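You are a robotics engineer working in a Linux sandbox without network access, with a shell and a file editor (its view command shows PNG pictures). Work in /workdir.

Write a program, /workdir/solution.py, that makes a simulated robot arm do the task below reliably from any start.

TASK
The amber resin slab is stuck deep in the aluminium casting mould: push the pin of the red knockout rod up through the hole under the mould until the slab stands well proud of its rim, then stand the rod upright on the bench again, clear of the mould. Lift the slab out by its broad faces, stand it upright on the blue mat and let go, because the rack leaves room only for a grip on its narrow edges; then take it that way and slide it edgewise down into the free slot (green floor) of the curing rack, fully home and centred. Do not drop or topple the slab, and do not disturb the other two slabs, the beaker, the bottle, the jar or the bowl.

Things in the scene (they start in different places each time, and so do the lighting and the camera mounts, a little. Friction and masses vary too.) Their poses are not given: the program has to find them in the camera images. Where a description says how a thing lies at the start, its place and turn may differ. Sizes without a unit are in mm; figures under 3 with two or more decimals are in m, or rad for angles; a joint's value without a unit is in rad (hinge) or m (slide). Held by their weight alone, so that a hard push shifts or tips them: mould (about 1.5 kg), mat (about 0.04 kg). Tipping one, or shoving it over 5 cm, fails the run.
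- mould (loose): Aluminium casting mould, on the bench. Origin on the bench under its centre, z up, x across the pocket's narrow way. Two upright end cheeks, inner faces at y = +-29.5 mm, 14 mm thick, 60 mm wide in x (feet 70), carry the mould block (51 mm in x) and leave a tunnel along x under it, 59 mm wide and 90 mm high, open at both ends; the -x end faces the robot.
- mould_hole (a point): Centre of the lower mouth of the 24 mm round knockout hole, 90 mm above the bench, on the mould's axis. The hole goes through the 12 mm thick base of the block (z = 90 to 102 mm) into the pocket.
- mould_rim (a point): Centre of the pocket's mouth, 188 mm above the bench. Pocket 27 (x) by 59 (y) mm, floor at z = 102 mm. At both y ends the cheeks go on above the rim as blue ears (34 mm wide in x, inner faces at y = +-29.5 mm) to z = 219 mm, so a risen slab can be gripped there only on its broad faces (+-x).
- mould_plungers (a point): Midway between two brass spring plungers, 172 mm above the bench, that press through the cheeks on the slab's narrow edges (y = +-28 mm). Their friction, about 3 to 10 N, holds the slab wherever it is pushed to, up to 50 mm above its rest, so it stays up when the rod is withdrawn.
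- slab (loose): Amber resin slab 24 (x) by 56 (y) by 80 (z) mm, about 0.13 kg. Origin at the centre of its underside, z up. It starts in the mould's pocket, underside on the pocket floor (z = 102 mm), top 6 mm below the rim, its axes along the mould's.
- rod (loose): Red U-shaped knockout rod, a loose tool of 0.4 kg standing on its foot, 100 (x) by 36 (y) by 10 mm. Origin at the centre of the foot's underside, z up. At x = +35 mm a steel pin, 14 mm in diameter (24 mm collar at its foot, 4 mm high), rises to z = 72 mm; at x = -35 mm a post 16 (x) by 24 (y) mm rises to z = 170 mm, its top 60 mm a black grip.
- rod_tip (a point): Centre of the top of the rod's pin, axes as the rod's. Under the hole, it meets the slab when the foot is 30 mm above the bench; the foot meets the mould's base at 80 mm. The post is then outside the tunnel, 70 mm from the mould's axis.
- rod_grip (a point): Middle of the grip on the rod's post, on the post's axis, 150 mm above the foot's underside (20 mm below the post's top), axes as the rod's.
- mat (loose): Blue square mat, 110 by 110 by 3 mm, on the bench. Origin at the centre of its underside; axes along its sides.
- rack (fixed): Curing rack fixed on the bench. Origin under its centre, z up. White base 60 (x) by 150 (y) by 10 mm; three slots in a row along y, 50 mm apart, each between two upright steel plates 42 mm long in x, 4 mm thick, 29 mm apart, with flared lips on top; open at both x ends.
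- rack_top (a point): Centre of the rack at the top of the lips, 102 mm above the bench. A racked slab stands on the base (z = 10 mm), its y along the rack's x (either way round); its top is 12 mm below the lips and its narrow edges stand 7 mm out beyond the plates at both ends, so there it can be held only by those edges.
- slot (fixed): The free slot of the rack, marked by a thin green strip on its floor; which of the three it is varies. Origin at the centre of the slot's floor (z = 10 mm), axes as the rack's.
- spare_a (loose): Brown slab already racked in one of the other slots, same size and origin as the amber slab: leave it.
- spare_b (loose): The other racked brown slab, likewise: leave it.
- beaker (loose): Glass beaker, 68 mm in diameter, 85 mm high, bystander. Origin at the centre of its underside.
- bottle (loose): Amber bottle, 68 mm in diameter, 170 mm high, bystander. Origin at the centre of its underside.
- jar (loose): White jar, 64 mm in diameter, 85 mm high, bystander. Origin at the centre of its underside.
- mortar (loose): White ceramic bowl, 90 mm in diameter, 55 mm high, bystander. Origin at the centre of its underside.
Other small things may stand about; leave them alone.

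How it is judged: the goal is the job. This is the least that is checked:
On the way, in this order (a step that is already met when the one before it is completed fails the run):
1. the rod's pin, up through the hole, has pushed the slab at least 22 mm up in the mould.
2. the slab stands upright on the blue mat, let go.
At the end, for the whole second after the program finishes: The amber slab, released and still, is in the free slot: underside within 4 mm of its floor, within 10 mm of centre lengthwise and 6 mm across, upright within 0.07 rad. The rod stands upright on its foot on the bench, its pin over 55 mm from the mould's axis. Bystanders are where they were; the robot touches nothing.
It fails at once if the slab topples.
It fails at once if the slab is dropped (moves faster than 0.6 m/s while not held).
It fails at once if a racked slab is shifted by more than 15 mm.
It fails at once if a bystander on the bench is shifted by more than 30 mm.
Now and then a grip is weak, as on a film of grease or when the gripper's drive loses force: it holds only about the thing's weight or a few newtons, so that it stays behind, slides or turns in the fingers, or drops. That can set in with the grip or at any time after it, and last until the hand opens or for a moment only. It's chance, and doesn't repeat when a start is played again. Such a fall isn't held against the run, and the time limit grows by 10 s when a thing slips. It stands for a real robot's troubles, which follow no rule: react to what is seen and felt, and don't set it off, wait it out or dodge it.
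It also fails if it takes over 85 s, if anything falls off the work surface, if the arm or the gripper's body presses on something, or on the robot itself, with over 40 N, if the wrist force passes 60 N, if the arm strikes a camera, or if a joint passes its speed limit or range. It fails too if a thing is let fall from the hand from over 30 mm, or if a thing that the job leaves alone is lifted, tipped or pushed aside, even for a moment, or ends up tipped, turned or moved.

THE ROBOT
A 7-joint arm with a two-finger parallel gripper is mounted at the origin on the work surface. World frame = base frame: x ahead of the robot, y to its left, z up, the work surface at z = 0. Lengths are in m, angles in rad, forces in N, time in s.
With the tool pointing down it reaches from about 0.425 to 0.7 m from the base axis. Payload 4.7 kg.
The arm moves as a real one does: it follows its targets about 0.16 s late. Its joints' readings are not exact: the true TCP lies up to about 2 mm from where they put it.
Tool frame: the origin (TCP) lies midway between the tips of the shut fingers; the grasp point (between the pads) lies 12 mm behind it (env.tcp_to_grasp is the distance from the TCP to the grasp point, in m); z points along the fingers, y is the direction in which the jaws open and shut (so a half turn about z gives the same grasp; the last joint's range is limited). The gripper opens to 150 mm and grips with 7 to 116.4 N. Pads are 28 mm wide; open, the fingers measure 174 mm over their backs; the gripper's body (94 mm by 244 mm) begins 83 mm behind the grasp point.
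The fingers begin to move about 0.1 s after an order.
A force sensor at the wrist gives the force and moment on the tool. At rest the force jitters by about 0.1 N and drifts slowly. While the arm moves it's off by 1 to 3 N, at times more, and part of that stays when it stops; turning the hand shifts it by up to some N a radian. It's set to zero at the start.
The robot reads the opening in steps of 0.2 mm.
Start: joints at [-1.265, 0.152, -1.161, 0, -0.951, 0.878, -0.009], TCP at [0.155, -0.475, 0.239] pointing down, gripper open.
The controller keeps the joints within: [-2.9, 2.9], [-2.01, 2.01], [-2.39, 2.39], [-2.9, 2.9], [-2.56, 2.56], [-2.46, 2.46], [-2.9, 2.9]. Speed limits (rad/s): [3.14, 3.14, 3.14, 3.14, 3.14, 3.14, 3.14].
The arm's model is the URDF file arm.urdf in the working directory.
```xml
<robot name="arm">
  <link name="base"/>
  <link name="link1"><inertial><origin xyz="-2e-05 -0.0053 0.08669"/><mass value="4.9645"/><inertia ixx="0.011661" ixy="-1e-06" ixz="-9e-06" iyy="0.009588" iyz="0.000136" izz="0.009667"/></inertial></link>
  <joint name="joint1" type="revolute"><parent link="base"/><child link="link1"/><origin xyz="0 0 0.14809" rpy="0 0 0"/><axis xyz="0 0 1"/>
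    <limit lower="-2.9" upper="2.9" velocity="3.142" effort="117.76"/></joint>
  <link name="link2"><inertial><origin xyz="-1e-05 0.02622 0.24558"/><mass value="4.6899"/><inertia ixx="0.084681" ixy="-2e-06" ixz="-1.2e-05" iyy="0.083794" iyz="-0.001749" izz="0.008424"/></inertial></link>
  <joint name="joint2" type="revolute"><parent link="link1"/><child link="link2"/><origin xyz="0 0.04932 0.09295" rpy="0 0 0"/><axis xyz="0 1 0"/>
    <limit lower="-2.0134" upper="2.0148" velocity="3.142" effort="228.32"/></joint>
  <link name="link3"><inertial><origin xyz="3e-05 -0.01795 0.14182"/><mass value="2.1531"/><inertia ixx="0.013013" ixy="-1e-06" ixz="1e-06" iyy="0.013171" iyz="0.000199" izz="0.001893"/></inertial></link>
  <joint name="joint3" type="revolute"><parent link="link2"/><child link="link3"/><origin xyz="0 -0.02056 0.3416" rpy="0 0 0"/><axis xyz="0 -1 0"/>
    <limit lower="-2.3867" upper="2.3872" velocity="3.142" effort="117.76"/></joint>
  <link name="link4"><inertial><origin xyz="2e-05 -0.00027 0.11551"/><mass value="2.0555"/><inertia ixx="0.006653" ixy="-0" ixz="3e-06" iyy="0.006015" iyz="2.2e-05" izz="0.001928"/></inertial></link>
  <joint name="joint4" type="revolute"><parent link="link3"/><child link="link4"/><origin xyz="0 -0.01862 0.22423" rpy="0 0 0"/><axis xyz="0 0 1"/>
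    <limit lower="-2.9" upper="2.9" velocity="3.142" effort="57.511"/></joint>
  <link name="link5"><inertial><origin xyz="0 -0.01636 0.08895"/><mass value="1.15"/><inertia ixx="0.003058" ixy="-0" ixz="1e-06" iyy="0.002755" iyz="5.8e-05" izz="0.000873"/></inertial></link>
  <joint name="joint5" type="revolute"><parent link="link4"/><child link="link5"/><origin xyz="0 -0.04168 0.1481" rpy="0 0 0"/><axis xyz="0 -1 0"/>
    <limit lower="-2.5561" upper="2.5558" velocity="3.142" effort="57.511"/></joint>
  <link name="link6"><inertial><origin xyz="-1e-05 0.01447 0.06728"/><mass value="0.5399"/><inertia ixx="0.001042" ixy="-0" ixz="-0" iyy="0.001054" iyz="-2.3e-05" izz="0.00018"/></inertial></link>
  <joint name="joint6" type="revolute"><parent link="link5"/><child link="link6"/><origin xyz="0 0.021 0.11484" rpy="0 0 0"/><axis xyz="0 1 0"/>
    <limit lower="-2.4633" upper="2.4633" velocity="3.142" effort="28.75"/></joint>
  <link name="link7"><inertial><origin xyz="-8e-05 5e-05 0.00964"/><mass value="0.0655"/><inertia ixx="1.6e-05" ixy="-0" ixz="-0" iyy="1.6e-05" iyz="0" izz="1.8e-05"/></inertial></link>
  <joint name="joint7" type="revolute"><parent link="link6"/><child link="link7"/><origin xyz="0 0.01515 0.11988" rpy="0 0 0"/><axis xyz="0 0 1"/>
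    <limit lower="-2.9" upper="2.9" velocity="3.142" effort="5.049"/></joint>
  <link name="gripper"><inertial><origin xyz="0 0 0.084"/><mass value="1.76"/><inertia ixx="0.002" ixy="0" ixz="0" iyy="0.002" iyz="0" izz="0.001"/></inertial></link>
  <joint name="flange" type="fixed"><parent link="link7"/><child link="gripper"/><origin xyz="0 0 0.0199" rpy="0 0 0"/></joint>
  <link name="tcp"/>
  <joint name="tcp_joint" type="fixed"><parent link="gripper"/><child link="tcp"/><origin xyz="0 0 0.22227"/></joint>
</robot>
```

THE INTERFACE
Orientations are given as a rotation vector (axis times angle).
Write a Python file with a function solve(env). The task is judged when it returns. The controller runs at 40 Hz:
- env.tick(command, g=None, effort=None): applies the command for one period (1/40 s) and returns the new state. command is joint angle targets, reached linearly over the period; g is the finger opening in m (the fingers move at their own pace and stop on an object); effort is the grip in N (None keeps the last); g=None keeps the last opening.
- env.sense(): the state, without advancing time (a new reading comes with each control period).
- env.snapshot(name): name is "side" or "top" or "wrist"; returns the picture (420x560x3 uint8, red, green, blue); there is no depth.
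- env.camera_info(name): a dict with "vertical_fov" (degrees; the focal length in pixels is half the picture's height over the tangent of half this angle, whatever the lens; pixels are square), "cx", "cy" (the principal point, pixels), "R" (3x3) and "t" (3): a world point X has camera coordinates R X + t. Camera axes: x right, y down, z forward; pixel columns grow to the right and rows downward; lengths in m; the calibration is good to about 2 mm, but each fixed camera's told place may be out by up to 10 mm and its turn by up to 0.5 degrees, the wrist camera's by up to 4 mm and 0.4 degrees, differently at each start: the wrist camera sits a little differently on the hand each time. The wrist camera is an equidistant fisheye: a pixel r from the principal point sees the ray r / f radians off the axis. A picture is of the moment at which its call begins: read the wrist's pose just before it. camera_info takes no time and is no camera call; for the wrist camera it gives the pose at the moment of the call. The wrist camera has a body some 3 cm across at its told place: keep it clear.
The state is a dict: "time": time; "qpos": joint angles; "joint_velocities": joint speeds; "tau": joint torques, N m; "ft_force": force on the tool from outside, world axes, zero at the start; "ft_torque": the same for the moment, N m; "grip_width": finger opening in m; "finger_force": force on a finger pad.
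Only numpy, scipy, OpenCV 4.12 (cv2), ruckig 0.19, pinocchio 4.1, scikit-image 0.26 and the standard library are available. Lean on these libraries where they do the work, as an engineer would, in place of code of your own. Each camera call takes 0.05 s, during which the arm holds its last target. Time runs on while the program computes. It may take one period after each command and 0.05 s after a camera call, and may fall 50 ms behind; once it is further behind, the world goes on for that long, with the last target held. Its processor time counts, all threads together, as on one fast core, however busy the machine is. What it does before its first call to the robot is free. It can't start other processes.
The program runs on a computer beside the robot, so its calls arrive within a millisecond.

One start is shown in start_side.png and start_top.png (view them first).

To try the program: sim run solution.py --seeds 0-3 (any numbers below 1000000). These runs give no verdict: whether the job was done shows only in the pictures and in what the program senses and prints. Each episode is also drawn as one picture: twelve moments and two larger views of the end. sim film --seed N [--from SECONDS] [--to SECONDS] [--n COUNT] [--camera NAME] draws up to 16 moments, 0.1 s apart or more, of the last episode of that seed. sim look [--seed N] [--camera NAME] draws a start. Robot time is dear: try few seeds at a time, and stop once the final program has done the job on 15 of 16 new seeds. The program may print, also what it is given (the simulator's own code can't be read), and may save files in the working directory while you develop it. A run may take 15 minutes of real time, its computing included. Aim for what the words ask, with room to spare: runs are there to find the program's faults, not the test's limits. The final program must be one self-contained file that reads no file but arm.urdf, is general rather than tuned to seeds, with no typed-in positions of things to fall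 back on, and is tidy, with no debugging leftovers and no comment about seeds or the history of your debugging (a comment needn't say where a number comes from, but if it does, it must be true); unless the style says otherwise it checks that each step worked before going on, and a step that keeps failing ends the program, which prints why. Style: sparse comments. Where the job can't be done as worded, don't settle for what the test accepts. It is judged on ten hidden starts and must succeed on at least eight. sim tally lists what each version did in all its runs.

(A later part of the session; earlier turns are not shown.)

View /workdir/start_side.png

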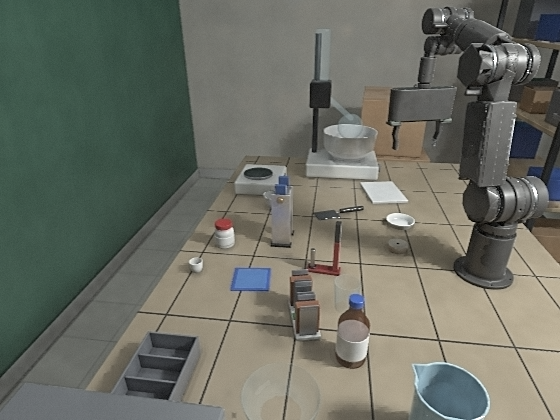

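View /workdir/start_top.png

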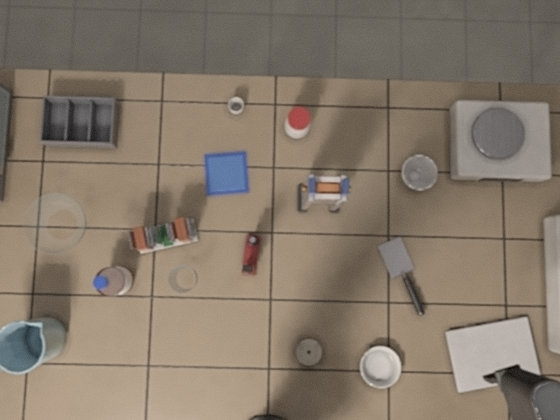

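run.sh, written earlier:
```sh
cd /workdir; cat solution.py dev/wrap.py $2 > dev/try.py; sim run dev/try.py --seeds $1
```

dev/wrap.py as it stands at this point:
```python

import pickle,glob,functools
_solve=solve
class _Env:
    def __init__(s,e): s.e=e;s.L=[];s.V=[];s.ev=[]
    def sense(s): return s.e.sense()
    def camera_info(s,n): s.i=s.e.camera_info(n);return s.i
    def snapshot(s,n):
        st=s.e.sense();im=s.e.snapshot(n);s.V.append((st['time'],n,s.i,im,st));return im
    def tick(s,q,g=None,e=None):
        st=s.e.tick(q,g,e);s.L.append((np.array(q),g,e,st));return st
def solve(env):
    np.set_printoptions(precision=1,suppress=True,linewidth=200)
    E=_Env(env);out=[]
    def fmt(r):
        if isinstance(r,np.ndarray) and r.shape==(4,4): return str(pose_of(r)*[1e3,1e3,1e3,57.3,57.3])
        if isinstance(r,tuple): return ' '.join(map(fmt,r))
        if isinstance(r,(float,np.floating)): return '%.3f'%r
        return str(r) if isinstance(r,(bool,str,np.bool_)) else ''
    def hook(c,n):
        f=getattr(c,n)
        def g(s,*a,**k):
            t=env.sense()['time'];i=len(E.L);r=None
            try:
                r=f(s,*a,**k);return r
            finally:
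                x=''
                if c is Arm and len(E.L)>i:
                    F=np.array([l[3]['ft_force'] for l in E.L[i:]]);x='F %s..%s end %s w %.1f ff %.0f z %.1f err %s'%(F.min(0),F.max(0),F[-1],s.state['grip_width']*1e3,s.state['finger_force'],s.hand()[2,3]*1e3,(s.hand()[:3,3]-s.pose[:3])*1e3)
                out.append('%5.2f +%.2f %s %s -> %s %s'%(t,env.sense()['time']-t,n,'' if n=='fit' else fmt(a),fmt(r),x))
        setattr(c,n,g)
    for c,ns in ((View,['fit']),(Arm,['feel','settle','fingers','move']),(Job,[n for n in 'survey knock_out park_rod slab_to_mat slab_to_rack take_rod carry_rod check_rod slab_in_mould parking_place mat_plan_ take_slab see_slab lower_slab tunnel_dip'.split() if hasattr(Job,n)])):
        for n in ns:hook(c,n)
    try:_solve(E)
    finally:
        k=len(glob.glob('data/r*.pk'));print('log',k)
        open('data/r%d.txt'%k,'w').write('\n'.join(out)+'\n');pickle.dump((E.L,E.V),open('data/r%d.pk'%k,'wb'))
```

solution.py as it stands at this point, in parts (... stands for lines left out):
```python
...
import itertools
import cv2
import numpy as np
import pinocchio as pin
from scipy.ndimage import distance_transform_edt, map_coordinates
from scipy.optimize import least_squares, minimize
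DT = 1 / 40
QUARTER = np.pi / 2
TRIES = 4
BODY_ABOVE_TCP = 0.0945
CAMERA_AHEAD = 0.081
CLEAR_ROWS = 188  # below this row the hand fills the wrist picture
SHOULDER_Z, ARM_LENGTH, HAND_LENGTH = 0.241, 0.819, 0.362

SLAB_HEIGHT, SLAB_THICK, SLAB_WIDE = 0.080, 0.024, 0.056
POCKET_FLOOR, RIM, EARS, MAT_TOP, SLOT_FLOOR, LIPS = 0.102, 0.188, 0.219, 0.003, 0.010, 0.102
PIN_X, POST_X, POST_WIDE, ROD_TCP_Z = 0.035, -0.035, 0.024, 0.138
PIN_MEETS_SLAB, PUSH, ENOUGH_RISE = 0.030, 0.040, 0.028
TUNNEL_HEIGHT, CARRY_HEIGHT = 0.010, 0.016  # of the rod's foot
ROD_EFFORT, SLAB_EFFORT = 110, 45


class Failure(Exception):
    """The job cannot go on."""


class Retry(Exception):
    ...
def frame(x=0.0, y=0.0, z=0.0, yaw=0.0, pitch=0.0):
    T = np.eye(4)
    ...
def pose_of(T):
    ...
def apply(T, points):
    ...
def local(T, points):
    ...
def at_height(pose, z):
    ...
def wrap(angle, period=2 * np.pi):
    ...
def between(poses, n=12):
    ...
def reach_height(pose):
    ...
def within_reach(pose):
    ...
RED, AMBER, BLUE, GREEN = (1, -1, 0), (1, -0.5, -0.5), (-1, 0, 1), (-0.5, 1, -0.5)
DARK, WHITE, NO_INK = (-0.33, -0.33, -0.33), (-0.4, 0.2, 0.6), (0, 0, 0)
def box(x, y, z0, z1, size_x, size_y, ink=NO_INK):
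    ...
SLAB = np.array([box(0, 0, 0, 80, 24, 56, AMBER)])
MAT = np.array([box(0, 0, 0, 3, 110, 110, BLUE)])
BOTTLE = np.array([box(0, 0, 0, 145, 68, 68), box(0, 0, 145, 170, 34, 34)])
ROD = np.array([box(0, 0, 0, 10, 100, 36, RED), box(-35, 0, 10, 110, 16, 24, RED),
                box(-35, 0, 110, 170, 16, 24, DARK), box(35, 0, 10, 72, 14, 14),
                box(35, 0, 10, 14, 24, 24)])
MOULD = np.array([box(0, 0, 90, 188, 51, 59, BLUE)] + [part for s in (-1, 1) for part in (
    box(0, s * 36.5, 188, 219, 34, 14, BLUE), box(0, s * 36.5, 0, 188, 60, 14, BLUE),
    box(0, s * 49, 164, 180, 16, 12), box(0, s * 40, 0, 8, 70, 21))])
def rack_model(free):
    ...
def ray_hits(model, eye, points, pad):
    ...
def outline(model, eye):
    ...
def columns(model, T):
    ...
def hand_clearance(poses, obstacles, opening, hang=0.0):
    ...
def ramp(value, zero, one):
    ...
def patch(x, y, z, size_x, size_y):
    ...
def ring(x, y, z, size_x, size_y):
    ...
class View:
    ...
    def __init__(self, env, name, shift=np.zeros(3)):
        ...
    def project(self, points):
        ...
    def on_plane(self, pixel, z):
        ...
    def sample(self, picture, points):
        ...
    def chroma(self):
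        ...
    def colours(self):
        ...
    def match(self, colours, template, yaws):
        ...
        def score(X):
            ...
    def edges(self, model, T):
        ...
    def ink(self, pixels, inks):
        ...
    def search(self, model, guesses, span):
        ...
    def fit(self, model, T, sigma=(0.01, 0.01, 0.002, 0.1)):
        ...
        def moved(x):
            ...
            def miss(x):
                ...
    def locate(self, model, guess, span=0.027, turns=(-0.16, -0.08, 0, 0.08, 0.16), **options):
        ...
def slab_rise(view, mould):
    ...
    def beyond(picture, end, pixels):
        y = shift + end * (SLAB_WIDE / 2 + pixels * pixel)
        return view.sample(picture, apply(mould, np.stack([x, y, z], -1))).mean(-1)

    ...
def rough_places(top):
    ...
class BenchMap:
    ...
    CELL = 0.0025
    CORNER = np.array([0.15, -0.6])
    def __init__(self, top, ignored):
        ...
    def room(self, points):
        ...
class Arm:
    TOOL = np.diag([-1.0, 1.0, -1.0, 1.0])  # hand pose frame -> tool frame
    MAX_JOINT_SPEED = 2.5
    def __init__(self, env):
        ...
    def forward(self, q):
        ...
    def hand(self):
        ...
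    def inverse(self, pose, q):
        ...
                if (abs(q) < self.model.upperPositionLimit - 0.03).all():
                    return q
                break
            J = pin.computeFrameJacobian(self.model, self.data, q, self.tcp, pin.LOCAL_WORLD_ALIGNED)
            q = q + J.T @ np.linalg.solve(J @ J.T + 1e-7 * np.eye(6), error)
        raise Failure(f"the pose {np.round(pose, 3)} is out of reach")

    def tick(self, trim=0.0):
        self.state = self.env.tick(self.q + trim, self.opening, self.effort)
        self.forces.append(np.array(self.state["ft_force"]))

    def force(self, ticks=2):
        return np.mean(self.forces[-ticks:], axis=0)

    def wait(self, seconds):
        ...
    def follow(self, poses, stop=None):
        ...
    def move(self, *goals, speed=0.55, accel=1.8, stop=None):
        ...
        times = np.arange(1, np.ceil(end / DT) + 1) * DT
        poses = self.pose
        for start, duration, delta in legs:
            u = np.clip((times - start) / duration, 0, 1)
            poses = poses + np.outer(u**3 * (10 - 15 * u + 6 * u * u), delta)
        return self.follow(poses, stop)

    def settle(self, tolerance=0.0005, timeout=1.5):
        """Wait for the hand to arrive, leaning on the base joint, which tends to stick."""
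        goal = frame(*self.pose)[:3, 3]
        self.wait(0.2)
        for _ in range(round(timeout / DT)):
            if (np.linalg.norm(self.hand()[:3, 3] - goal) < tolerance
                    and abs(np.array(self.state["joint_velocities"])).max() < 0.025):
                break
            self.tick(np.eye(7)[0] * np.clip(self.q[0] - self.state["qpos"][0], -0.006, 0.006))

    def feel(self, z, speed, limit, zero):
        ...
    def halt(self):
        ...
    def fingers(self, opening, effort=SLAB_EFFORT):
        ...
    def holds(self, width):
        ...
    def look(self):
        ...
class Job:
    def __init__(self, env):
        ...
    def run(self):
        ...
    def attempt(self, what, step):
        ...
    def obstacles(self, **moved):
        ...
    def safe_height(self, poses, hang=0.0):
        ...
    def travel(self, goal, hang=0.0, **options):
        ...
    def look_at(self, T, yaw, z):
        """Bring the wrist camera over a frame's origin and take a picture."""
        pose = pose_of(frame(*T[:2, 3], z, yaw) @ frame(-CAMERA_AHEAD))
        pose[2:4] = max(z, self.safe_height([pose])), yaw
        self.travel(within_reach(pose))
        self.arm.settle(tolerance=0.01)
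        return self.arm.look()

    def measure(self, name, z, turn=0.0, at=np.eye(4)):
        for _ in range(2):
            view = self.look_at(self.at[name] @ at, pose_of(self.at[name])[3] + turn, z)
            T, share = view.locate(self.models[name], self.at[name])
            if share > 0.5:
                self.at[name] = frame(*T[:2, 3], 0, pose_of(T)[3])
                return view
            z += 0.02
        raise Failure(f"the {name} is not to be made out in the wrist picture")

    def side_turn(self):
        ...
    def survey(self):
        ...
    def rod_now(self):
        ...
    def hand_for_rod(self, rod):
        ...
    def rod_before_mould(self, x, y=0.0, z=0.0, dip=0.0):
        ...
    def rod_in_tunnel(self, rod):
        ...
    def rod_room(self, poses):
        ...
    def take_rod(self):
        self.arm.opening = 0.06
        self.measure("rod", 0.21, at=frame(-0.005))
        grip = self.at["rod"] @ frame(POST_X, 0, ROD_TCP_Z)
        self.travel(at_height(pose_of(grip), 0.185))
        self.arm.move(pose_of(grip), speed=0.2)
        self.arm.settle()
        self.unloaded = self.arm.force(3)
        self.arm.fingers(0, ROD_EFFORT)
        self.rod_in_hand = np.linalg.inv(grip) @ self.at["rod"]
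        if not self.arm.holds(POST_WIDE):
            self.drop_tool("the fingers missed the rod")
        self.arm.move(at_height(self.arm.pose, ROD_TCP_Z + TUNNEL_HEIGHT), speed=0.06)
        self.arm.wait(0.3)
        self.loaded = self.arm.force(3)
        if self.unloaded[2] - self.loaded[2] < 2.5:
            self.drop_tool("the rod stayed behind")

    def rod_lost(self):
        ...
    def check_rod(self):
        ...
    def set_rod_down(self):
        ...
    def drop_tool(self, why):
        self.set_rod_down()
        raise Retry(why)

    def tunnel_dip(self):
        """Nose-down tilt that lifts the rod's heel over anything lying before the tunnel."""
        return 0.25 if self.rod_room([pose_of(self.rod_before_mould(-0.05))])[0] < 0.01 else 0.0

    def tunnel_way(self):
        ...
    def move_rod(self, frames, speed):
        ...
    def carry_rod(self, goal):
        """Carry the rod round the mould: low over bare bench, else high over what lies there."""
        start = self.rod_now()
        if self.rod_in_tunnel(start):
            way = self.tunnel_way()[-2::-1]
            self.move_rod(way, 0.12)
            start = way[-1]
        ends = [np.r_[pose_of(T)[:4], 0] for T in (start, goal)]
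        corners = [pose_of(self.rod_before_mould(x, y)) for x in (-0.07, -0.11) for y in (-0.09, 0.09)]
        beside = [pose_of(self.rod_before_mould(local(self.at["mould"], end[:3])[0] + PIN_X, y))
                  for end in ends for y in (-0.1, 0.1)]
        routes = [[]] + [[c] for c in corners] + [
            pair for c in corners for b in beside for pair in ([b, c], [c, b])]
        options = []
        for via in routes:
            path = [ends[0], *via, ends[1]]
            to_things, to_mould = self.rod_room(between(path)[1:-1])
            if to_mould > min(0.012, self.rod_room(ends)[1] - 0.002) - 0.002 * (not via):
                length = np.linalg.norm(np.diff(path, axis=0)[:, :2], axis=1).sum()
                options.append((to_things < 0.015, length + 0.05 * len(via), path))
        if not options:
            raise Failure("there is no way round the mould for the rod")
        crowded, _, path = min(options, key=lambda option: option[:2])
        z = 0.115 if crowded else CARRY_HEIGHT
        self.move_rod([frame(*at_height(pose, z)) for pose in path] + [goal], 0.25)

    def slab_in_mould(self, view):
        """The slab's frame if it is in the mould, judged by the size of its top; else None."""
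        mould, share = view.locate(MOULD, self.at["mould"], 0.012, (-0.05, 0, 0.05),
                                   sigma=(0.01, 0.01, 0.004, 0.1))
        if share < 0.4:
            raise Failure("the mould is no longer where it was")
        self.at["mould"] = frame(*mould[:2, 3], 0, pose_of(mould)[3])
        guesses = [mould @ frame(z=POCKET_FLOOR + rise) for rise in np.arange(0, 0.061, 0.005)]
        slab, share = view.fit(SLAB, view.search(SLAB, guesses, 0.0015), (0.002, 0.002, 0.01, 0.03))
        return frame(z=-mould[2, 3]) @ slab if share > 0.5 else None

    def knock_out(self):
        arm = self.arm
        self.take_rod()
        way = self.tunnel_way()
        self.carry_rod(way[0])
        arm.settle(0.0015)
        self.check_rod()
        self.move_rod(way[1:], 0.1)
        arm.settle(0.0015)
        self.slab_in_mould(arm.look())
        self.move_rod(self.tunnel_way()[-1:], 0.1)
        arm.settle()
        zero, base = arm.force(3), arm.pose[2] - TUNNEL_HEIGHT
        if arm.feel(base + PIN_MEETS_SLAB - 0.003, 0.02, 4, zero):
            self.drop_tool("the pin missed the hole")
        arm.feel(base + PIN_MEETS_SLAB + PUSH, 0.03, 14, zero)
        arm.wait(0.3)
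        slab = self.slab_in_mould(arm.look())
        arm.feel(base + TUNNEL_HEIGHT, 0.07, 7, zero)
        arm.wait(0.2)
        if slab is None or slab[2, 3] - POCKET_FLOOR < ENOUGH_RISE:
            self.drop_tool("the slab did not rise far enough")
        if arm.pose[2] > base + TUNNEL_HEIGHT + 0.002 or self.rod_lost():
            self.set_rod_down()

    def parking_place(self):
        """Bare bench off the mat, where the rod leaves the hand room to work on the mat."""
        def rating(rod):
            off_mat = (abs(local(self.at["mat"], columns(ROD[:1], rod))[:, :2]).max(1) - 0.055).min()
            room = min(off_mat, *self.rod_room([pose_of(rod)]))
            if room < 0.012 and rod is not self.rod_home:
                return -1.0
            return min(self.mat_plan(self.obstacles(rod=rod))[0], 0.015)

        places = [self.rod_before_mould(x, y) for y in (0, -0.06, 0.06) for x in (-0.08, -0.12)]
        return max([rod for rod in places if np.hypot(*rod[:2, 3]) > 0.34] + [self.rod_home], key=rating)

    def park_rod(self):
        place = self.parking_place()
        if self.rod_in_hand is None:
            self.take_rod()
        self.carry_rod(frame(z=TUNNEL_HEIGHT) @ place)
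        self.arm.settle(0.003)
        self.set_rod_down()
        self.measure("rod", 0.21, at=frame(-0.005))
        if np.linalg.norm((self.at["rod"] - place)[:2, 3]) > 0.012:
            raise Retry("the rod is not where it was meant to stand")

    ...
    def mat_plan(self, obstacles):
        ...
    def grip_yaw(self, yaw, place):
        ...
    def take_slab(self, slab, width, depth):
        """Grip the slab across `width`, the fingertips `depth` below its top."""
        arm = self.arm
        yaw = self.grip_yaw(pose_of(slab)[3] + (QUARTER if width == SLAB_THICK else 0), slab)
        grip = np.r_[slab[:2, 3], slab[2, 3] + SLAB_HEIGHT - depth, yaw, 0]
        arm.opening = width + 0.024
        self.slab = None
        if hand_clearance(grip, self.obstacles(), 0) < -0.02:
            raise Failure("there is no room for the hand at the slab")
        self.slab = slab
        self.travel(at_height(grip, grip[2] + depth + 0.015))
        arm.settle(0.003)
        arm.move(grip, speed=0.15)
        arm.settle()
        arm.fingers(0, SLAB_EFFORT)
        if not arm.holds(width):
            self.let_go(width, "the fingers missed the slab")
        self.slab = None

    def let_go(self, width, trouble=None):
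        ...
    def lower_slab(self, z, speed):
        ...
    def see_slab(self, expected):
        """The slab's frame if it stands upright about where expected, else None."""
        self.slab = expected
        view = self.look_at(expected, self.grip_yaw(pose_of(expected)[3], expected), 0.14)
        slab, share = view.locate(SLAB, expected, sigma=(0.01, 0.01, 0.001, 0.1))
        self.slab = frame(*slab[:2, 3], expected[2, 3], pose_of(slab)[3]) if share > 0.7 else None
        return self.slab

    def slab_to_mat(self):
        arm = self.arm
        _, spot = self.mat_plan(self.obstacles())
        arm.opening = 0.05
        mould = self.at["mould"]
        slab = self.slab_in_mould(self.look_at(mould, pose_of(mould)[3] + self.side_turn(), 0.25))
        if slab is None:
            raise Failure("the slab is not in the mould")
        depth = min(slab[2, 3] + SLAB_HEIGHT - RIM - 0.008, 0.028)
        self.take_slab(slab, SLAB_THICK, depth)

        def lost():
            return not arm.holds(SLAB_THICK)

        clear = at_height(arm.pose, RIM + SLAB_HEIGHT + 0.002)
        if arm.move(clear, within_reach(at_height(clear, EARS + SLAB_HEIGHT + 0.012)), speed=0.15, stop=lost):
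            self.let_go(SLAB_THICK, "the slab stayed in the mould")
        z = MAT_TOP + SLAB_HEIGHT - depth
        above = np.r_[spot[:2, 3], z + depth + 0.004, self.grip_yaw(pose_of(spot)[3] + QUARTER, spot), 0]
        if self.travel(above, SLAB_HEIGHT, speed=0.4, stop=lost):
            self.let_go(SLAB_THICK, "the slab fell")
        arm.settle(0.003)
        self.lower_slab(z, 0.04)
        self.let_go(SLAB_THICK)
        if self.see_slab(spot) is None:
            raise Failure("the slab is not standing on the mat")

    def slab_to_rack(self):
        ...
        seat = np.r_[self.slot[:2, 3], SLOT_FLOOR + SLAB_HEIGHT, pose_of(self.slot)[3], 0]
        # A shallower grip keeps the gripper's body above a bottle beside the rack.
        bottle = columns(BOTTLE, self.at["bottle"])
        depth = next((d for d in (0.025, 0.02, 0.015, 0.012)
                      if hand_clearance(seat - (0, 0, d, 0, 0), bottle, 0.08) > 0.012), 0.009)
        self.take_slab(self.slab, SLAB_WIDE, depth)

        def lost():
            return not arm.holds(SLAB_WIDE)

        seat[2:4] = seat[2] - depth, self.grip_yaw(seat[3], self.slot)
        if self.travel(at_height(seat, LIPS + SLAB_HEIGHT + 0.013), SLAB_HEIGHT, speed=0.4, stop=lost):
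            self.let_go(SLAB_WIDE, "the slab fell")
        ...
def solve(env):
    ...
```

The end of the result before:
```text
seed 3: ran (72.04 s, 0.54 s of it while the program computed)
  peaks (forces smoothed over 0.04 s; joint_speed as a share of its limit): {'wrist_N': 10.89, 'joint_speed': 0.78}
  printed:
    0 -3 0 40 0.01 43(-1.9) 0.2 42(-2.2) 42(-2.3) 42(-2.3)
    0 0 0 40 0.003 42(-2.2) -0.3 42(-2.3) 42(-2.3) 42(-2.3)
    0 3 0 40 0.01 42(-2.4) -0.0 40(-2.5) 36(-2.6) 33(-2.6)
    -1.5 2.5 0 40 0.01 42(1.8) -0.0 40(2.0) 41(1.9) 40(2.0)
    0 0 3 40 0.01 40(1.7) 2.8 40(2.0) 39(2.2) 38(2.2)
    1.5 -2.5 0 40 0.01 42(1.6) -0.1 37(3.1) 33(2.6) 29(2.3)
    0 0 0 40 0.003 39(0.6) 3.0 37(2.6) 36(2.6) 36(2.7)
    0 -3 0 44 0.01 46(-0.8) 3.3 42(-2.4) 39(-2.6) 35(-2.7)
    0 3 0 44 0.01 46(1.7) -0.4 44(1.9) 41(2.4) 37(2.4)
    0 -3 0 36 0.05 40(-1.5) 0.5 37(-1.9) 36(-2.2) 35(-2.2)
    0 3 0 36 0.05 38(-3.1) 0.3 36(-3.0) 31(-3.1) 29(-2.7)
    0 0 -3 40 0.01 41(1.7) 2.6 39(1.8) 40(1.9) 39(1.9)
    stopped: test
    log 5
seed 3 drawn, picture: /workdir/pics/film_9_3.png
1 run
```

```bash
cd /workdir; python -c "
import pickle,numpy as np
np.set_printoptions(precision=1,suppress=True,linewidth=200)
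L,V=pickle.load(open('data/r0.pk','rb'))
for a,b in((3.5,5),(12.9,14.7)):
  r=[(q[0],s) for q,g,e,s in L if a<s['time']<b];e=r[-1][1]['qpos'][0]
  for q,s in r[::2]:print(round(s['time'],2),'%.1f %.1f %.3f tau %.2f'%((q-e)*1e3,(s['qpos'][0]-e)*1e3,s['joint_velocities'][0],s['tau'][0]))
  print()
"
```

```text
3.52 42.3 78.7 -0.253 tau -3.83
3.58 32.7 66.3 -0.245 tau -3.78
3.62 24.6 54.3 -0.237 tau -3.83
3.67 18.1 42.7 -0.229 tau -3.64
3.73 13.3 31.5 -0.217 tau -3.71
3.77 10.1 20.9 -0.208 tau -3.62
3.83 8.3 10.9 -0.194 tau -3.70
3.88 7.6 4.6 -0.053 tau -1.94
3.92 7.4 1.3 -0.056 tau -2.47
3.98 7.4 0.3 -0.017 tau -4.07
4.03 7.4 -0.8 -0.016 tau -3.66
4.08 7.4 -1.1 0.007 tau -0.68
4.12 7.4 -0.6 0.006 tau 2.50
4.17 13.4 -0.5 0.004 tau 3.97
4.22 13.4 -0.0 0.030 tau 6.09
4.28 13.4 2.9 0.076 tau 3.88
4.33 10.0 6.6 0.068 tau 3.62
4.38 6.6 9.8 0.058 tau 3.59
4.42 3.7 12.5 0.049 tau -0.12
4.47 1.4 14.6 0.036 tau -4.44
4.53 1.4 16.2 0.027 tau -4.43
4.58 1.4 15.6 -0.058 tau -6.95
4.62 1.4 11.8 -0.074 tau -3.68
4.67 4.8 8.4 -0.062 tau -3.56
4.72 8.0 5.5 -0.053 tau -3.56
4.78 10.7 3.1 -0.042 tau 0.04
4.83 12.8 1.3 -0.030 tau 4.73
4.88 13.4 0.0 -0.019 tau 4.44

12.91 54.0 114.2 -0.394 tau -4.10
12.96 38.1 94.7 -0.383 tau -4.12
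13.01 25.2 75.8 -0.370 tau -3.74
13.06 15.6 57.9 -0.350 tau -3.63
13.11 9.4 40.8 -0.332 tau -3.64
13.16 6.2 24.6 -0.316 tau -3.46
13.21 5.2 10.4 -0.162 tau 1.55
13.26 5.2 5.9 -0.137 tau -2.97
13.31 5.2 3.1 -0.018 tau -3.21
13.36 5.2 2.1 -0.002 tau -2.55
13.41 5.2 3.4 0.081 tau -1.77
13.46 5.2 6.4 0.052 tau -0.96
13.51 5.2 8.8 0.039 tau -1.25
13.56 5.2 10.5 0.027 tau -2.54
13.61 5.2 11.7 0.016 tau -4.32
13.66 -0.8 12.3 0.006 tau -4.53
13.71 -0.8 11.3 -0.051 tau -6.44
13.76 0.6 7.7 -0.085 tau -3.75
13.81 4.6 4.0 -0.067 tau -3.67
13.86 8.0 0.8 -0.058 tau -2.41
13.91 10.8 -1.8 -0.044 tau 4.68
13.96 11.2 -3.7 -0.034 tau 4.44
14.01 11.2 -3.3 0.060 tau 6.38
14.06 11.2 -0.7 0.066 tau 4.56
14.11 8.9 3.1 0.059 tau 3.73
14.16 5.7 6.1 0.055 tau 3.59
14.21 2.9 8.6 0.045 tau 1.77
14.26 0.7 10.5 0.034 tau -3.69
14.31 -0.8 11.9 0.022 tau -4.32
14.36 -0.8 12.6 0.000 tau -5.13
14.41 -0.8 10.8 -0.058 tau -4.75
14.46 1.2 7.6 -0.058 tau -3.68
14.51 4.2 4.9 -0.049 tau -3.52
14.56 6.6 2.8 -0.035 tau -2.77
14.61 8.4 1.2 -0.024 tau 1.67
```

```bash
cd /workdir; python - <<'E'
s=open('solution.py').read()
def rep(a,b,new):
    global s
    i=s.index(a);j=s.index(b,i) if b else i+len(a);s=s[:i]+new+s[j:]
rep('''    def tick(self, trim=0.0):
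        self.state = self.env.tick(self.q + trim,''',None,'''    def tick(self):
        self.state = self.env.tick(self.q,''')
rep('    def settle(','    def feel(','''    def settle(self, tolerance=0.0008, timeout=1.2):
        """Wait for the hand to arrive: it lags, and the base joint coasts in its backlash."""
        goal = frame(*self.pose)[:3, 3]
        self.wait(0.2)
        for _ in range(round(timeout / DT)):
            if (np.linalg.norm(self.hand()[:3, 3] - goal) < tolerance
                    and abs(np.array(self.state["joint_velocities"])).max() < 0.02 + 2 * tolerance):
                break
            self.tick()

''')
rep('PIN_MEETS_SLAB, PUSH','ROD_EFFORT','''PIN_MEETS_SLAB, PUSH, ENOUGH_RISE = 0.030, 0.041, 0.020
ROD_LIFT = 0.011  # of the foot: above the mat, yet the pin fits under the mould
PIN_NUDGES = ((0, 0), (0, 0.003), (-0.0025, 0), (0, -0.003), (0.0025, 0))
''')
s=s.replace('TUNNEL_HEIGHT','ROD_LIFT').replace('CARRY_HEIGHT','ROD_LIFT').replace('ROD_LIFT + 0.01 * dip','ROD_LIFT + 0.008 * dip')
rep('''        if self.rod_in_tunnel(start):
            way''','        ends =','''        way_out = self.tunnel_way()[-2::-1] if self.rod_in_tunnel(start) else []
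        start = way_out[-1] if way_out else start
''')
rep('''        self.move_rod([frame(*at_height(pose, z)) for pose in path] + [goal], 0.25)''',None,'''        if way_out and (crowded or len(path) > 2 or len(way_out) > 1):
            self.move_rod(way_out, 0.12)
            way_out = []
        self.move_rod([frame(*at_height(pose, z)) for pose in path[len(way_out):]] + [goal], 0.22)''')
rep('    def slab_in_mould(','    def parking_place','''    def see_mould(self):
        """Update the mould's place from a picture taken above it; returns the slab's rise."""
        view = self.arm.look()
        mould, share = view.locate(MOULD, self.at["mould"], 0.012, (-0.05, 0, 0.05),
                                   sigma=(0.01, 0.01, 0.004, 0.1))
        if share < 0.4:
            raise Failure("the mould is no longer where it was")
        self.at["mould"] = frame(*mould[:2, 3], 0, pose_of(mould)[3])
        return slab_rise(view, mould)

    def push_slab(self, nudge, zero):
        """Push the slab up and lower the pin again; returns whether the slab stays up."""
        arm = self.arm

        def hand(x, y, z):
            return self.hand_for_rod(self.rod_before_mould(x, y, z))

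        top = PIN_MEETS_SLAB + PUSH
        arm.feel(hand(0, 0, top)[2], 0.04, 14, zero)
        arm.wait(0.2)
        if any(nudge):
            arm.move(hand(*nudge, top), speed=0.015)
            arm.wait(0.2)
        pushed = self.see_mould()
        if pushed is None or pushed < PUSH - 0.01:
            self.drop_tool("the slab did not rise with the rod")
        arm.move(hand(*nudge, top - 0.002), speed=0.01)
        arm.move(hand(0, 0, PIN_MEETS_SLAB + 0.01), speed=0.12)
        arm.wait(0.2)
        first = self.see_mould() or 0
        if first > pushed - 0.0015:
            return True
        arm.wait(0.7)
        second = self.see_mould() or 0
        print("watch", pushed, first, second)
        return second > ENOUGH_RISE + 0.01 and second > first - 0.0012

    def knock_out(self):
        arm = self.arm
        self.take_rod()
        way = self.tunnel_way()
        self.carry_rod(way[0])
        arm.settle(0.003)
        self.check_rod()
        self.move_rod(way[1:], 0.1)
        arm.settle(0.003)
        self.see_mould()
        self.move_rod(self.tunnel_way()[-1:], 0.1)
        arm.settle()
        zero, low = arm.force(3), arm.pose[2]
        if arm.feel(low - ROD_LIFT + PIN_MEETS_SLAB - 0.002, 0.025, 4, zero):
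            self.drop_tool("the pin missed the hole")
        # A slab that leans in the pocket can creep back down; a nudge seats it differently.
        if not any(self.push_slab(nudge, zero) for nudge in PIN_NUDGES + PIN_NUDGES[1:]):
            self.drop_tool("the slab keeps sinking back")
        if arm.feel(low, 0.07, 6, zero):
            self.set_rod_down()
        else:
            arm.settle(0.002)

''')
rep('''        self.arm.settle(0.003)
        self.set_rod_down()
        self.measure("rod"''','''        if np.linalg.norm((self.at["rod"] - place)''','''        self.set_rod_down()
        self.arm.wait(0.2)
        seen, share = self.arm.look().locate(ROD, self.at["rod"], 0.015, (0,))
        if share > 0.6:
            self.at["rod"] = frame(*seen[:2, 3], 0, pose_of(seen)[3])
        else:
            self.measure("rod", 0.21)
''')
rep('''        self.travel(within_reach(pose))
        self.arm.settle(tolerance=0.01)
        return self.arm.look()
''',None,'''        self.travel(within_reach(pose))
        self.arm.settle(0.01)
''')
rep('"""Bring the wrist camera over a frame\'s origin and take a picture."""',None,'"""Bring the wrist camera over a frame\'s origin."""')
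rep('''            view = self.look_at(self.at[name] @ at, pose_of(self.at[name])[3] + turn, z)
            T, share = view.locate''',None,'''            self.look_at(self.at[name] @ at, pose_of(self.at[name])[3] + turn, z)
            T, share = self.arm.look().locate''')
rep("                return view\n",None,"                return\n")
rep('''        view = self.look_at(expected, self.grip_yaw(pose_of(expected)[3], expected), 0.14)
        slab, share = view.locate''',None,'''        self.look_at(expected, self.grip_yaw(pose_of(expected)[3], expected), 0.14)
        slab, share = self.arm.look().locate''')
rep('''        slab = self.slab_in_mould(self.look_at''','''        def lost():''','''        self.look_at(mould, pose_of(mould)[3] + self.side_turn(), 0.245)
        rise = self.see_mould()
        if rise is None or rise < ENOUGH_RISE:
            raise Failure("the slab is not up in the mould")
        slab = self.at["mould"] @ frame(z=POCKET_FLOOR + rise)
        depth = min(slab[2, 3] + SLAB_HEIGHT - RIM - 0.006, 0.028)
        self.take_slab(slab, SLAB_THICK, depth)

''')
rep('''        arm.settle(0.003)
        arm.move(grip, speed=0.15)
''',None,'''        arm.settle(0.004)
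        if arm.feel(grip[2], 0.06, 6, arm.force(3)):
            self.let_go(width, "the fingers met something")
''')
rep('''        self.arm.move(pose_of(grip), speed=0.2)
''',None,'''        self.arm.settle(0.005)
        if self.arm.feel(ROD_TCP_Z, 0.07, 6, self.arm.force(3)):
            self.arm.move(at_height(self.arm.pose, 0.19))
            raise Retry("the fingers met something")
''')
open('solution.py','w').write(s)
E
sed -i "s/check_rod slab_in_mould/check_rod see_mould push_slab/" dev/wrap.py; sh dev/run.sh 4; cat data/r6.txt | cut -c1-190
```

```text
seed 4: stopped at 37.78 s: the program stopped with an error, or used up its computing time (37.78 s, 0.62 s of it while the program computed)
  peaks (forces smoothed over 0.04 s; joint_speed as a share of its limit): {'wrist_N': 8.65, 'joint_speed': 0.78}
  printed:
    Traceback (most recent call last):
      File "/workdir/dev/try.py", line 981, in solve
        try:_solve(E)
            ~~~~~~^^^
      File "/workdir/dev/try.py", line 944, in solve
        Job(env).run()
        ~~~~~~~~~~~~^^
      File "/workdir/dev/try.py", line 538, in run
        self.attempt("rack the slab", self.slab_to_rack)
        ~~~~~~~~~~~~^^^^^^^^^^^^^^^^^^^^^^^^^^^^^^^^^^^^
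      File "/workdir/dev/try.py", line 543, in attempt
        return step()
      File "/workdir/dev/try.py", line 972, in g
        r=f(s,*a,**k);return r
      File "/workdir/dev/try.py", line 924, in slab_to_rack
        self.take_slab(self.slab, SLAB_WIDE, depth)
        ~~~~~~~~~~~~~~^^^^^^^^^^^^^^^^^^^^^^^^^^^^^
      File "/workdir/dev/try.py", line 972, in g
        r=f(s,*a,**k);return r
      File "/workdir/dev/try.py", line 848, in take_slab
        yaw = self.grip_yaw(pose_of(slab)[3] + (QUARTER if width == SLAB_THICK else 0), slab)
                            ~~~~~~~^^^^^^
      File "/workdir/dev/try.py", line 49, in pose_of
        _, pitch, yaw = pin.rpy.matrixToRpy(T[:3, :3])
                                            ~^^^^^^^^
    TypeError: 'NoneType' object is not subscriptable
    37.8 s, trying to rack the slab: the slab fell
    log 6
seed 4 drawn, picture: /workdir/pics/film_10_4.png
1 run
 0.24 +2.00 move    -> False F [-3.  -2.  -4.1]..[3.6 6.8 2.5] end [ 0.1  2.9 -0.1] w 70.0 ff 0 z 248.5 err [-4.1  3.1 -1.5]
 2.24 +0.20 settle 0.010 ->  F [-0.8  1.9 -0.3]..[-0.   2.9  0.4] end [-0.3  2.1  0.3] w 70.0 ff 0 z 249.8 err [-0.6  2.4 -0.2]
 2.55 +0.00 fit  -> [ 591.8 -228.1   -5.9  -11.4    0. ] 0.806 
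 2.55 +1.28 move  -> False F [-0.8 -4.  -2.2]..[4.7 3.9 1.8] end [ 2.9 -3.4  0.4] w 70.0 ff 0 z 251.8 err [ 0.6 -5.7  1.8]
 3.83 +0.20 settle 0.010 ->  F [ 2.7 -3.  -0.9]..[4.6 1.6 0.7] end [ 3.8 -1.9 -0.4] w 70.0 ff 0 z 250.9 err [-1.2 -5.4  0.9]
 4.08 +0.06 fit  -> [ 592.4 -228.4   -4.8  -11.5    0. ] 0.824 
 4.13 +1.15 move  -> False F [ 2.3 -4.8 -2.1]..[ 6.2 11.8  3.2] end [4.2 0.7 0.2] w 70.0 ff 0 z 248.8 err [-3.2 -3.6 -1.2]
 5.28 +0.20 settle 0.010 ->  F [ 3.7 -1.7 -0.2]..[4.7 1.1 0.1] end [ 4.7 -1.7  0. ] w 70.0 ff 0 z 249.7 err [-1.5  1.8 -0.3]
 5.53 +0.00 fit  -> [610.7 114.5  -4.6  -3.8   0. ] 1.000 
 5.58 +0.95 move  -> False F [ 1.5 -9.5 -2.5]..[6.6 6.1 1.2] end [ 5.7  1.4 -1.5] w 70.0 ff 0 z 200.5 err [  1.  -11.4   0.5]
 6.53 +0.20 settle 0.010 ->  F [ 3.7 -1.5 -1. ]..[5.1 2.4 0. ] end [ 5.  -0.6  0. ] w 70.0 ff 0 z 200.2 err [ 0.2 -1.3  0.2]
 6.85 +0.00 fit  -> [581.3 396.2  -3.7   3.8  -0. ] 0.898 
 0.24 +6.61 survey  ->  
 6.85 +1.38 move  -> False F [ 2.2 -5.3 -1.2]..[7.4 1.8 2.6] end [ 4.4 -3.5  0.6] w 60.0 ff 0 z 212.7 err [1.4 2.5 2.7]
 8.22 +0.20 settle 0.010 ->  F [ 3.6 -2.9 -0.3]..[ 4.3 -0.3  1. ] end [ 3.6 -1.4 -0.1] w 60.0 ff 0 z 211.0 err [ 0.2 -1.   1. ]
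 8.47 +0.00 fit  -> [533.4 -21.9  -7.3  -6.9   0. ] 0.950 
 8.47 +0.43 move    -> False F [ 1.6 -2.  -1.4]..[5.1 0.3 4.1] end [ 5.1  0.3 -1. ] w 60.0 ff 0 z 187.8 err [-13.4   7.1   2.8]
 8.90 +0.28 settle 0.005 ->  F [ 4.1 -1.8 -1.2]..[ 9.1 -0.3  0.8] end [ 4.1 -1.3  0.6] w 60.0 ff 0 z 184.6 err [-0.1  2.  -0.4]
 9.18 +0.67 feel 0.138 0.070   -> False F [ 3.8 -2.7 -0.2]..[ 5.6 -0.9  2. ] end [ 3.9 -2.3  0.4] w 60.0 ff 0 z 148.7 err [ 0.3 -0.2 10.7]
 9.85 +0.25 settle  ->  F [ 3.  -2.4 -0.8]..[ 4.7 -1.3  0.6] end [ 4.2 -1.3 -0.2] w 60.0 ff 0 z 138.7 err [ 0.1 -0.2  0.7]
10.10 +0.40 fingers   ->  F [ 3.8 -1.9 -0.5]..[ 4.2 -1.2  0.6] end [ 3.9 -1.5  0.3] w 23.4 ff 110 z 138.1 err [ 0.1 -0.1  0.1]
10.50 +0.35 move  -> False F [ 3.9 -2.1 -5.6]..[ 6.  -1.2  0.6] end [ 4.5 -1.2 -5. ] w 23.4 ff 110 z 139.5 err [-2.3 -0.  -9.5]
 6.85 +4.30 take_rod  ->  
11.15 +0.00 tunnel_dip  -> 0.000 
11.23 +1.72 move    -> False F [ 2.6 -3.6 -5.2]..[ 5.2  1.1 -2.6] end [ 3.9 -1.8 -3.9] w 23.4 ff 110 z 148.6 err [-0.5  3.  -0.4]
11.15 +1.81 carry_rod [ 508.9 -211.1   11.   -11.5    0. ] ->  
12.96 +0.20 settle 0.003 ->  F [ 3.5 -2.  -4. ]..[ 4.5 -1.1 -3.4] end [ 4.1 -1.4 -4. ] w 23.4 ff 110 z 148.8 err [ 0.4  1.9 -0.2]
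13.21 +0.00 fit  -> [ 508.3 -209.4   10.3  -11.4   -0. ] 0.962 
13.16 +0.05 check_rod  ->  
13.21 +0.97 move  -> False F [ 2.2 -3.2 -4.6]..[ 5.3 -0.3 -2.9] end [ 4.6 -1.6 -3.8] w 23.4 ff 110 z 149.3 err [-1.9  0.4 -0.2]
14.18 +0.20 settle 0.003 ->  F [ 3.8 -1.6 -4.2]..[ 4.5 -1.2 -3.7] end [ 3.8 -1.4 -3.8] w 23.4 ff 110 z 149.5 err [-0.3  0.3 -0. ]
14.43 +0.00 fit  -> [ 592.6 -228.4   -4.2  -11.4    0. ] 0.852 
14.38 +0.05 see_mould  -> -0.002 
14.43 +0.00 tunnel_dip  -> 0.000 
14.43 +0.15 move  -> False F [ 3.9 -1.6 -3.9]..[ 4.1 -1.3 -3.7] end [ 3.9 -1.3 -3.7] w 23.4 ff 110 z 149.5 err [-0.3  0.7  0.1]
14.58 +0.20 settle  ->  F [ 3.9 -1.7 -4. ]..[ 4.1 -1.3 -3.6] end [ 4.  -1.6 -3.9] w 23.4 ff 110 z 149.5 err [0.1 0.6 0. ]
14.78 +0.70 feel 0.166 0.025   -> False F [ 3.4 -2.1 -4.8]..[ 4.8 -1.2 -3.6] end [ 3.6 -1.8 -3.9] w 23.4 ff 110 z 161.6 err [ 0.3  0.  -4.9]
15.48 +1.10 feel 0.209 0.040   -> False F [ 3.  -2.7 -8. ]..[ 5.  -1.  -3.8] end [ 4.5 -2.7 -7.9] w 23.4 ff 110 z 204.0 err [-0.1 -0.3 -5.5]
16.83 +0.00 fit  -> [ 592.3 -228.2   -4.4  -11.3    0. ] 0.801 
16.78 +0.05 see_mould  -> 0.041 
16.83 +0.40 move  -> False F [ 3.6 -1.5 -6.6]..[ 4.  -1.2 -6.3] end [ 3.8 -1.4 -6.4] w 23.4 ff 110 z 210.1 err [ 0.3 -0.4  2.6]
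17.23 +0.48 move  -> False F [ 3.1 -3.  -6.5]..[ 5.2 -0.5 -1.5] end [ 3.3 -0.8 -5.2] w 23.4 ff 110 z 184.0 err [-2.2  0.5  5.5]
17.96 +0.00 fit  -> [ 592.5 -228.3   -4.6  -11.4    0. ] 0.828 
17.91 +0.05 see_mould  -> 0.041 
15.48 +2.48 push_slab    -> True 
17.96 +0.42 feel 0.149 0.070   -> False F [ 3.5 -2.4 -5.1]..[ 5.4 -1.4 -2.3] end [ 3.7 -1.8 -4.2] w 23.4 ff 110 z 160.6 err [ 0.1  0.1 11.2]
18.38 +0.38 settle 0.002 ->  F [ 3.  -2.1 -4.9]..[ 4.3 -1.4 -3.1] end [ 3.7 -1.4 -3.6] w 23.4 ff 110 z 151.1 err [ 0.4 -0.1  1.6]
 6.85 +11.91 knock_out  ->  
18.76 +0.00 parking_place  -> [ 479.8 -205.6    0.   -11.4    0. ] 
18.76 +0.00 tunnel_dip  -> 0.000 
18.88 +0.82 move   -> False F [ 1.  -3.2 -6. ]..[ 7.  -0.9 -2.2] end [ 2.9 -2.4 -3.9] w 23.4 ff 110 z 148.5 err [ 5.3 -0.1 -1. ]
18.76 +0.94 carry_rod [ 479.8 -205.6   11.   -11.4    0. ] ->  
19.85 +0.00 move  -> False 
19.85 +0.20 feel 0.142 0.040   -> False F [ 3.7 -2.1 -3.8]..[ 4.9 -1.2 -3.1] end [ 4.8 -2.1 -3.6] w 23.4 ff 110 z 146.9 err [0.4 0.2 4.9]
20.05 +0.70 feel 0.134 0.012   -> True F [ 1.9 -1.9 -4.2]..[ 4.6 -0.4  5.4] end [ 1.9 -0.4  5.4] w 23.4 ff 110 z 138.1 err [ 0.2  0.1 -0. ]
20.90 +0.53 fingers 0.060 ->  F [ 1.1 -1.8 -1.1]..[ 4.1 -0.2  8.5] end [ 4.  -1.4  0. ] w 60.0 ff 0 z 136.6 err [-0.2  0.3 -1.6]
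21.43 +0.43 move  -> False F [ 2.6 -2.2 -1.8]..[ 4.5 -1.1  1.7] end [ 3.1 -1.4  1.7] w 60.0 ff 0 z 174.9 err [  1.3  -0.4 -15.1]
22.10 +0.00 fit  -> [ 480.5 -205.5   -5.7  -11.4    0. ] 1.000 
18.76 +3.34 park_rod  ->  
22.10 +1.65 move    -> False F [-0.  -3.2 -2.5]..[5.2 4.7 2. ] end [0.6 4.2 0.3] w 50.1 ff 0 z 246.9 err [-2.8  3.7  1.9]
23.75 +0.20 settle 0.010 ->  F [-0.6  1.  -0.1]..[0.7 2.6 0.7] end [-0.6  1.7 -0. ] w 50.1 ff 0 z 246.7 err [-0.3  2.2  1.7]
24.00 +0.00 fit  -> [ 592.2 -228.    -5.9  -11.3    0. ] 0.820 
23.95 +0.05 see_mould  -> 0.042 
24.00 +0.62 move    -> False F [-2.  -1.5 -1.7]..[1.3 6.1 0.3] end [-1.2  0.5 -0.1] w 48.0 ff 0 z 239.8 err [-3.4 -6.7  0.8]
24.62 +0.25 settle 0.004 ->  F [-1.3 -0.2 -0.7]..[2.4 8.3 0.3] end [-0.   3.6  0.2] w 48.0 ff 0 z 239.3 err [-1.  -2.   0.3]
24.88 +0.73 feel 0.196 0.060   -> False F [-1.2  1.1 -0.9]..[0.4 2.9 2.3] end [-0.5  2.4 -0.1] w 48.0 ff 0 z 204.4 err [ 0.3 -0.1  8.4]
25.60 +0.25 settle  ->  F [-1.   1.7 -0.9]..[-0.1  2.2  0.2] end [-0.3  2.   0.2] w 48.0 ff 0 z 196.4 err [-0.1  0.1  0.4]
25.85 +0.35 fingers   ->  F [-0.6  2.  -0.2]..[0.2 2.5 0.6] end [-0.1  2.2  0. ] w 23.8 ff 45 z 196.1 err [ 0.3 -0.1  0.1]
24.00 +2.20 take_slab [ 592.2 -228.   144.   -11.3    0. ] 0.024 0.028 ->  
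26.20 +1.30 move   -> False F [-1.4  1.2 -6.9]..[2.1 3.4 0.4] end [0.1 1.8 0.3] w 23.8 ff 45 z 305.6 err [-0.3  0.1 -5.4]
27.50 +2.48 move      -> False F [-3.6 -1.9 -3.6]..[2.1 7.8 4.5] end [ 0.2  1.  -2.1] w 23.8 ff 45 z 97.5 err [ 0.2  3.2 10.5]
29.98 +0.38 settle 0.003 ->  F [-0.8  0.1 -1.8]..[-0.1  2.1 -1.1] end [-0.3  1.9 -1.6] w 23.8 ff 45 z 88.1 err [0.1 2.6 1.1]
30.35 +0.70 feel 0.060 0.040   -> False F [-0.9  1.  -1.6]..[0.3 2.1 0.1] end [-0.1  1.7 -1.1] w 23.8 ff 45 z 65.7 err [ 0.  -0.   5.7]
31.05 +0.50 feel 0.051 0.012 2.500  -> True F [-0.8  0.5 -1.5]..[0.6 1.8 3.4] end [-0.8  0.5  3.4] w 23.8 ff 43 z 56.7 err [ 0.1 -0.1 -0. ]
30.35 +1.35 lower_slab 0.055 0.040 -> 0.002 
31.70 +0.43 fingers 0.048 ->  F [-0.9  0.6 -1. ]..[0.2 1.6 3.8] end [-0.6  1.   0.4] w 47.8 ff 0 z 56.5 err [ 0.  -0.1 -0.2]
32.12 +0.38 move  -> False F [-3.5  0.3 -3.8]..[1.8 2.1 0.7] end [-2.8  0.3  0.7] w 48.0 ff 0 z 79.0 err [ -4.6  -1.  -17.7]
32.50 +1.38 move    -> False F [-2.  -2.9 -1.9]..[5.5 1.9 3.1] end [ 5.  -1.3 -0.5] w 48.0 ff 0 z 145.6 err [ 4.6 -3.1  5.6]
33.88 +0.25 settle 0.010 ->  F [ 4.4 -1.8 -1.1]..[ 5.1 -0.8  0.8] end [ 4.9 -1.3 -0.6] w 48.0 ff 0 z 143.0 err [ 1.5 -1.9  3. ]
34.17 +0.00 fit  -> [610.2 114.3   0.8   0.5  -0. ] 1.000 
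32.50 +1.67 see_slab [610.7 114.5   3.    0.   -0. ] -> [610.2 114.3   3.    0.5  -0. ] 
22.10 +12.07 slab_to_mat  ->  
34.17 +0.73 move    -> False F [ 0.7 -5.1 -2.5]..[8.6 0.1 2.5] end [ 4.1 -5.1 -2. ] w 79.9 ff 0 z 107.7 err [-2.2 -3.6  9.7]
34.90 +0.23 settle 0.004 ->  F [ 4.2 -3.1 -1.4]..[ 5.4 -0.9  0.7] end [ 5.  -1.1 -0.3] w 79.9 ff 0 z 101.1 err [1.9 0.4 3.1]
35.12 +0.67 feel 0.058 0.060   -> False F [ 3.7 -2.1 -0.9]..[ 5.4 -0.7  1. ] end [ 5.4 -1.2 -0.5] w 79.9 ff 0 z 66.7 err [0.  0.1 8.7]
35.80 +0.23 settle  ->  F [ 4.7 -2.3 -1.1]..[ 5.5 -1.5  0.1] end [ 5.2 -1.5 -0. ] w 79.9 ff 0 z 58.5 err [-0.1 -0.5  0.5]
36.02 +0.33 fingers   ->  F [ 4.8 -1.9 -0.2]..[ 5.3 -1.   1.6] end [ 5.1 -1.4  0.6] w 55.9 ff 45 z 58.2 err [ 0.2 -0.5  0.2]
34.17 +2.18 take_slab [610.2 114.3   3.    0.5  -0. ] 0.056 0.025 ->  
36.35 +0.40 move      -> True F [ 2.9 -2.1 -5.3]..[ 6.7 -0.5  0.7] end [ 4.9 -1.8 -1.5] w 48.6 ff 0 z 89.9 err [ -6.8  -1.1 -61.1]
36.75 +0.65 fingers 0.080 ->  F [ 4.2 -2.3 -1.4]..[ 7.1 -0.6  4.6] end [ 5.1 -1.  -0.1] w 79.9 ff 0 z 149.9 err [-1.3 -0.1 -1.1]
37.40 +0.38 move  -> False F [ 4.3 -1.5 -2.8]..[ 6.4 -0.6  2.6] end [ 5.9 -1.3  2.6] w 79.9 ff 0 z 180.0 err [  1.2   0.3 -10.9]
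34.17 +3.60 slab_to_rack  ->  
37.77 +0.00 take_slab  0.056 0.025 ->  
37.77 +0.00 slab_to_rack  ->
```

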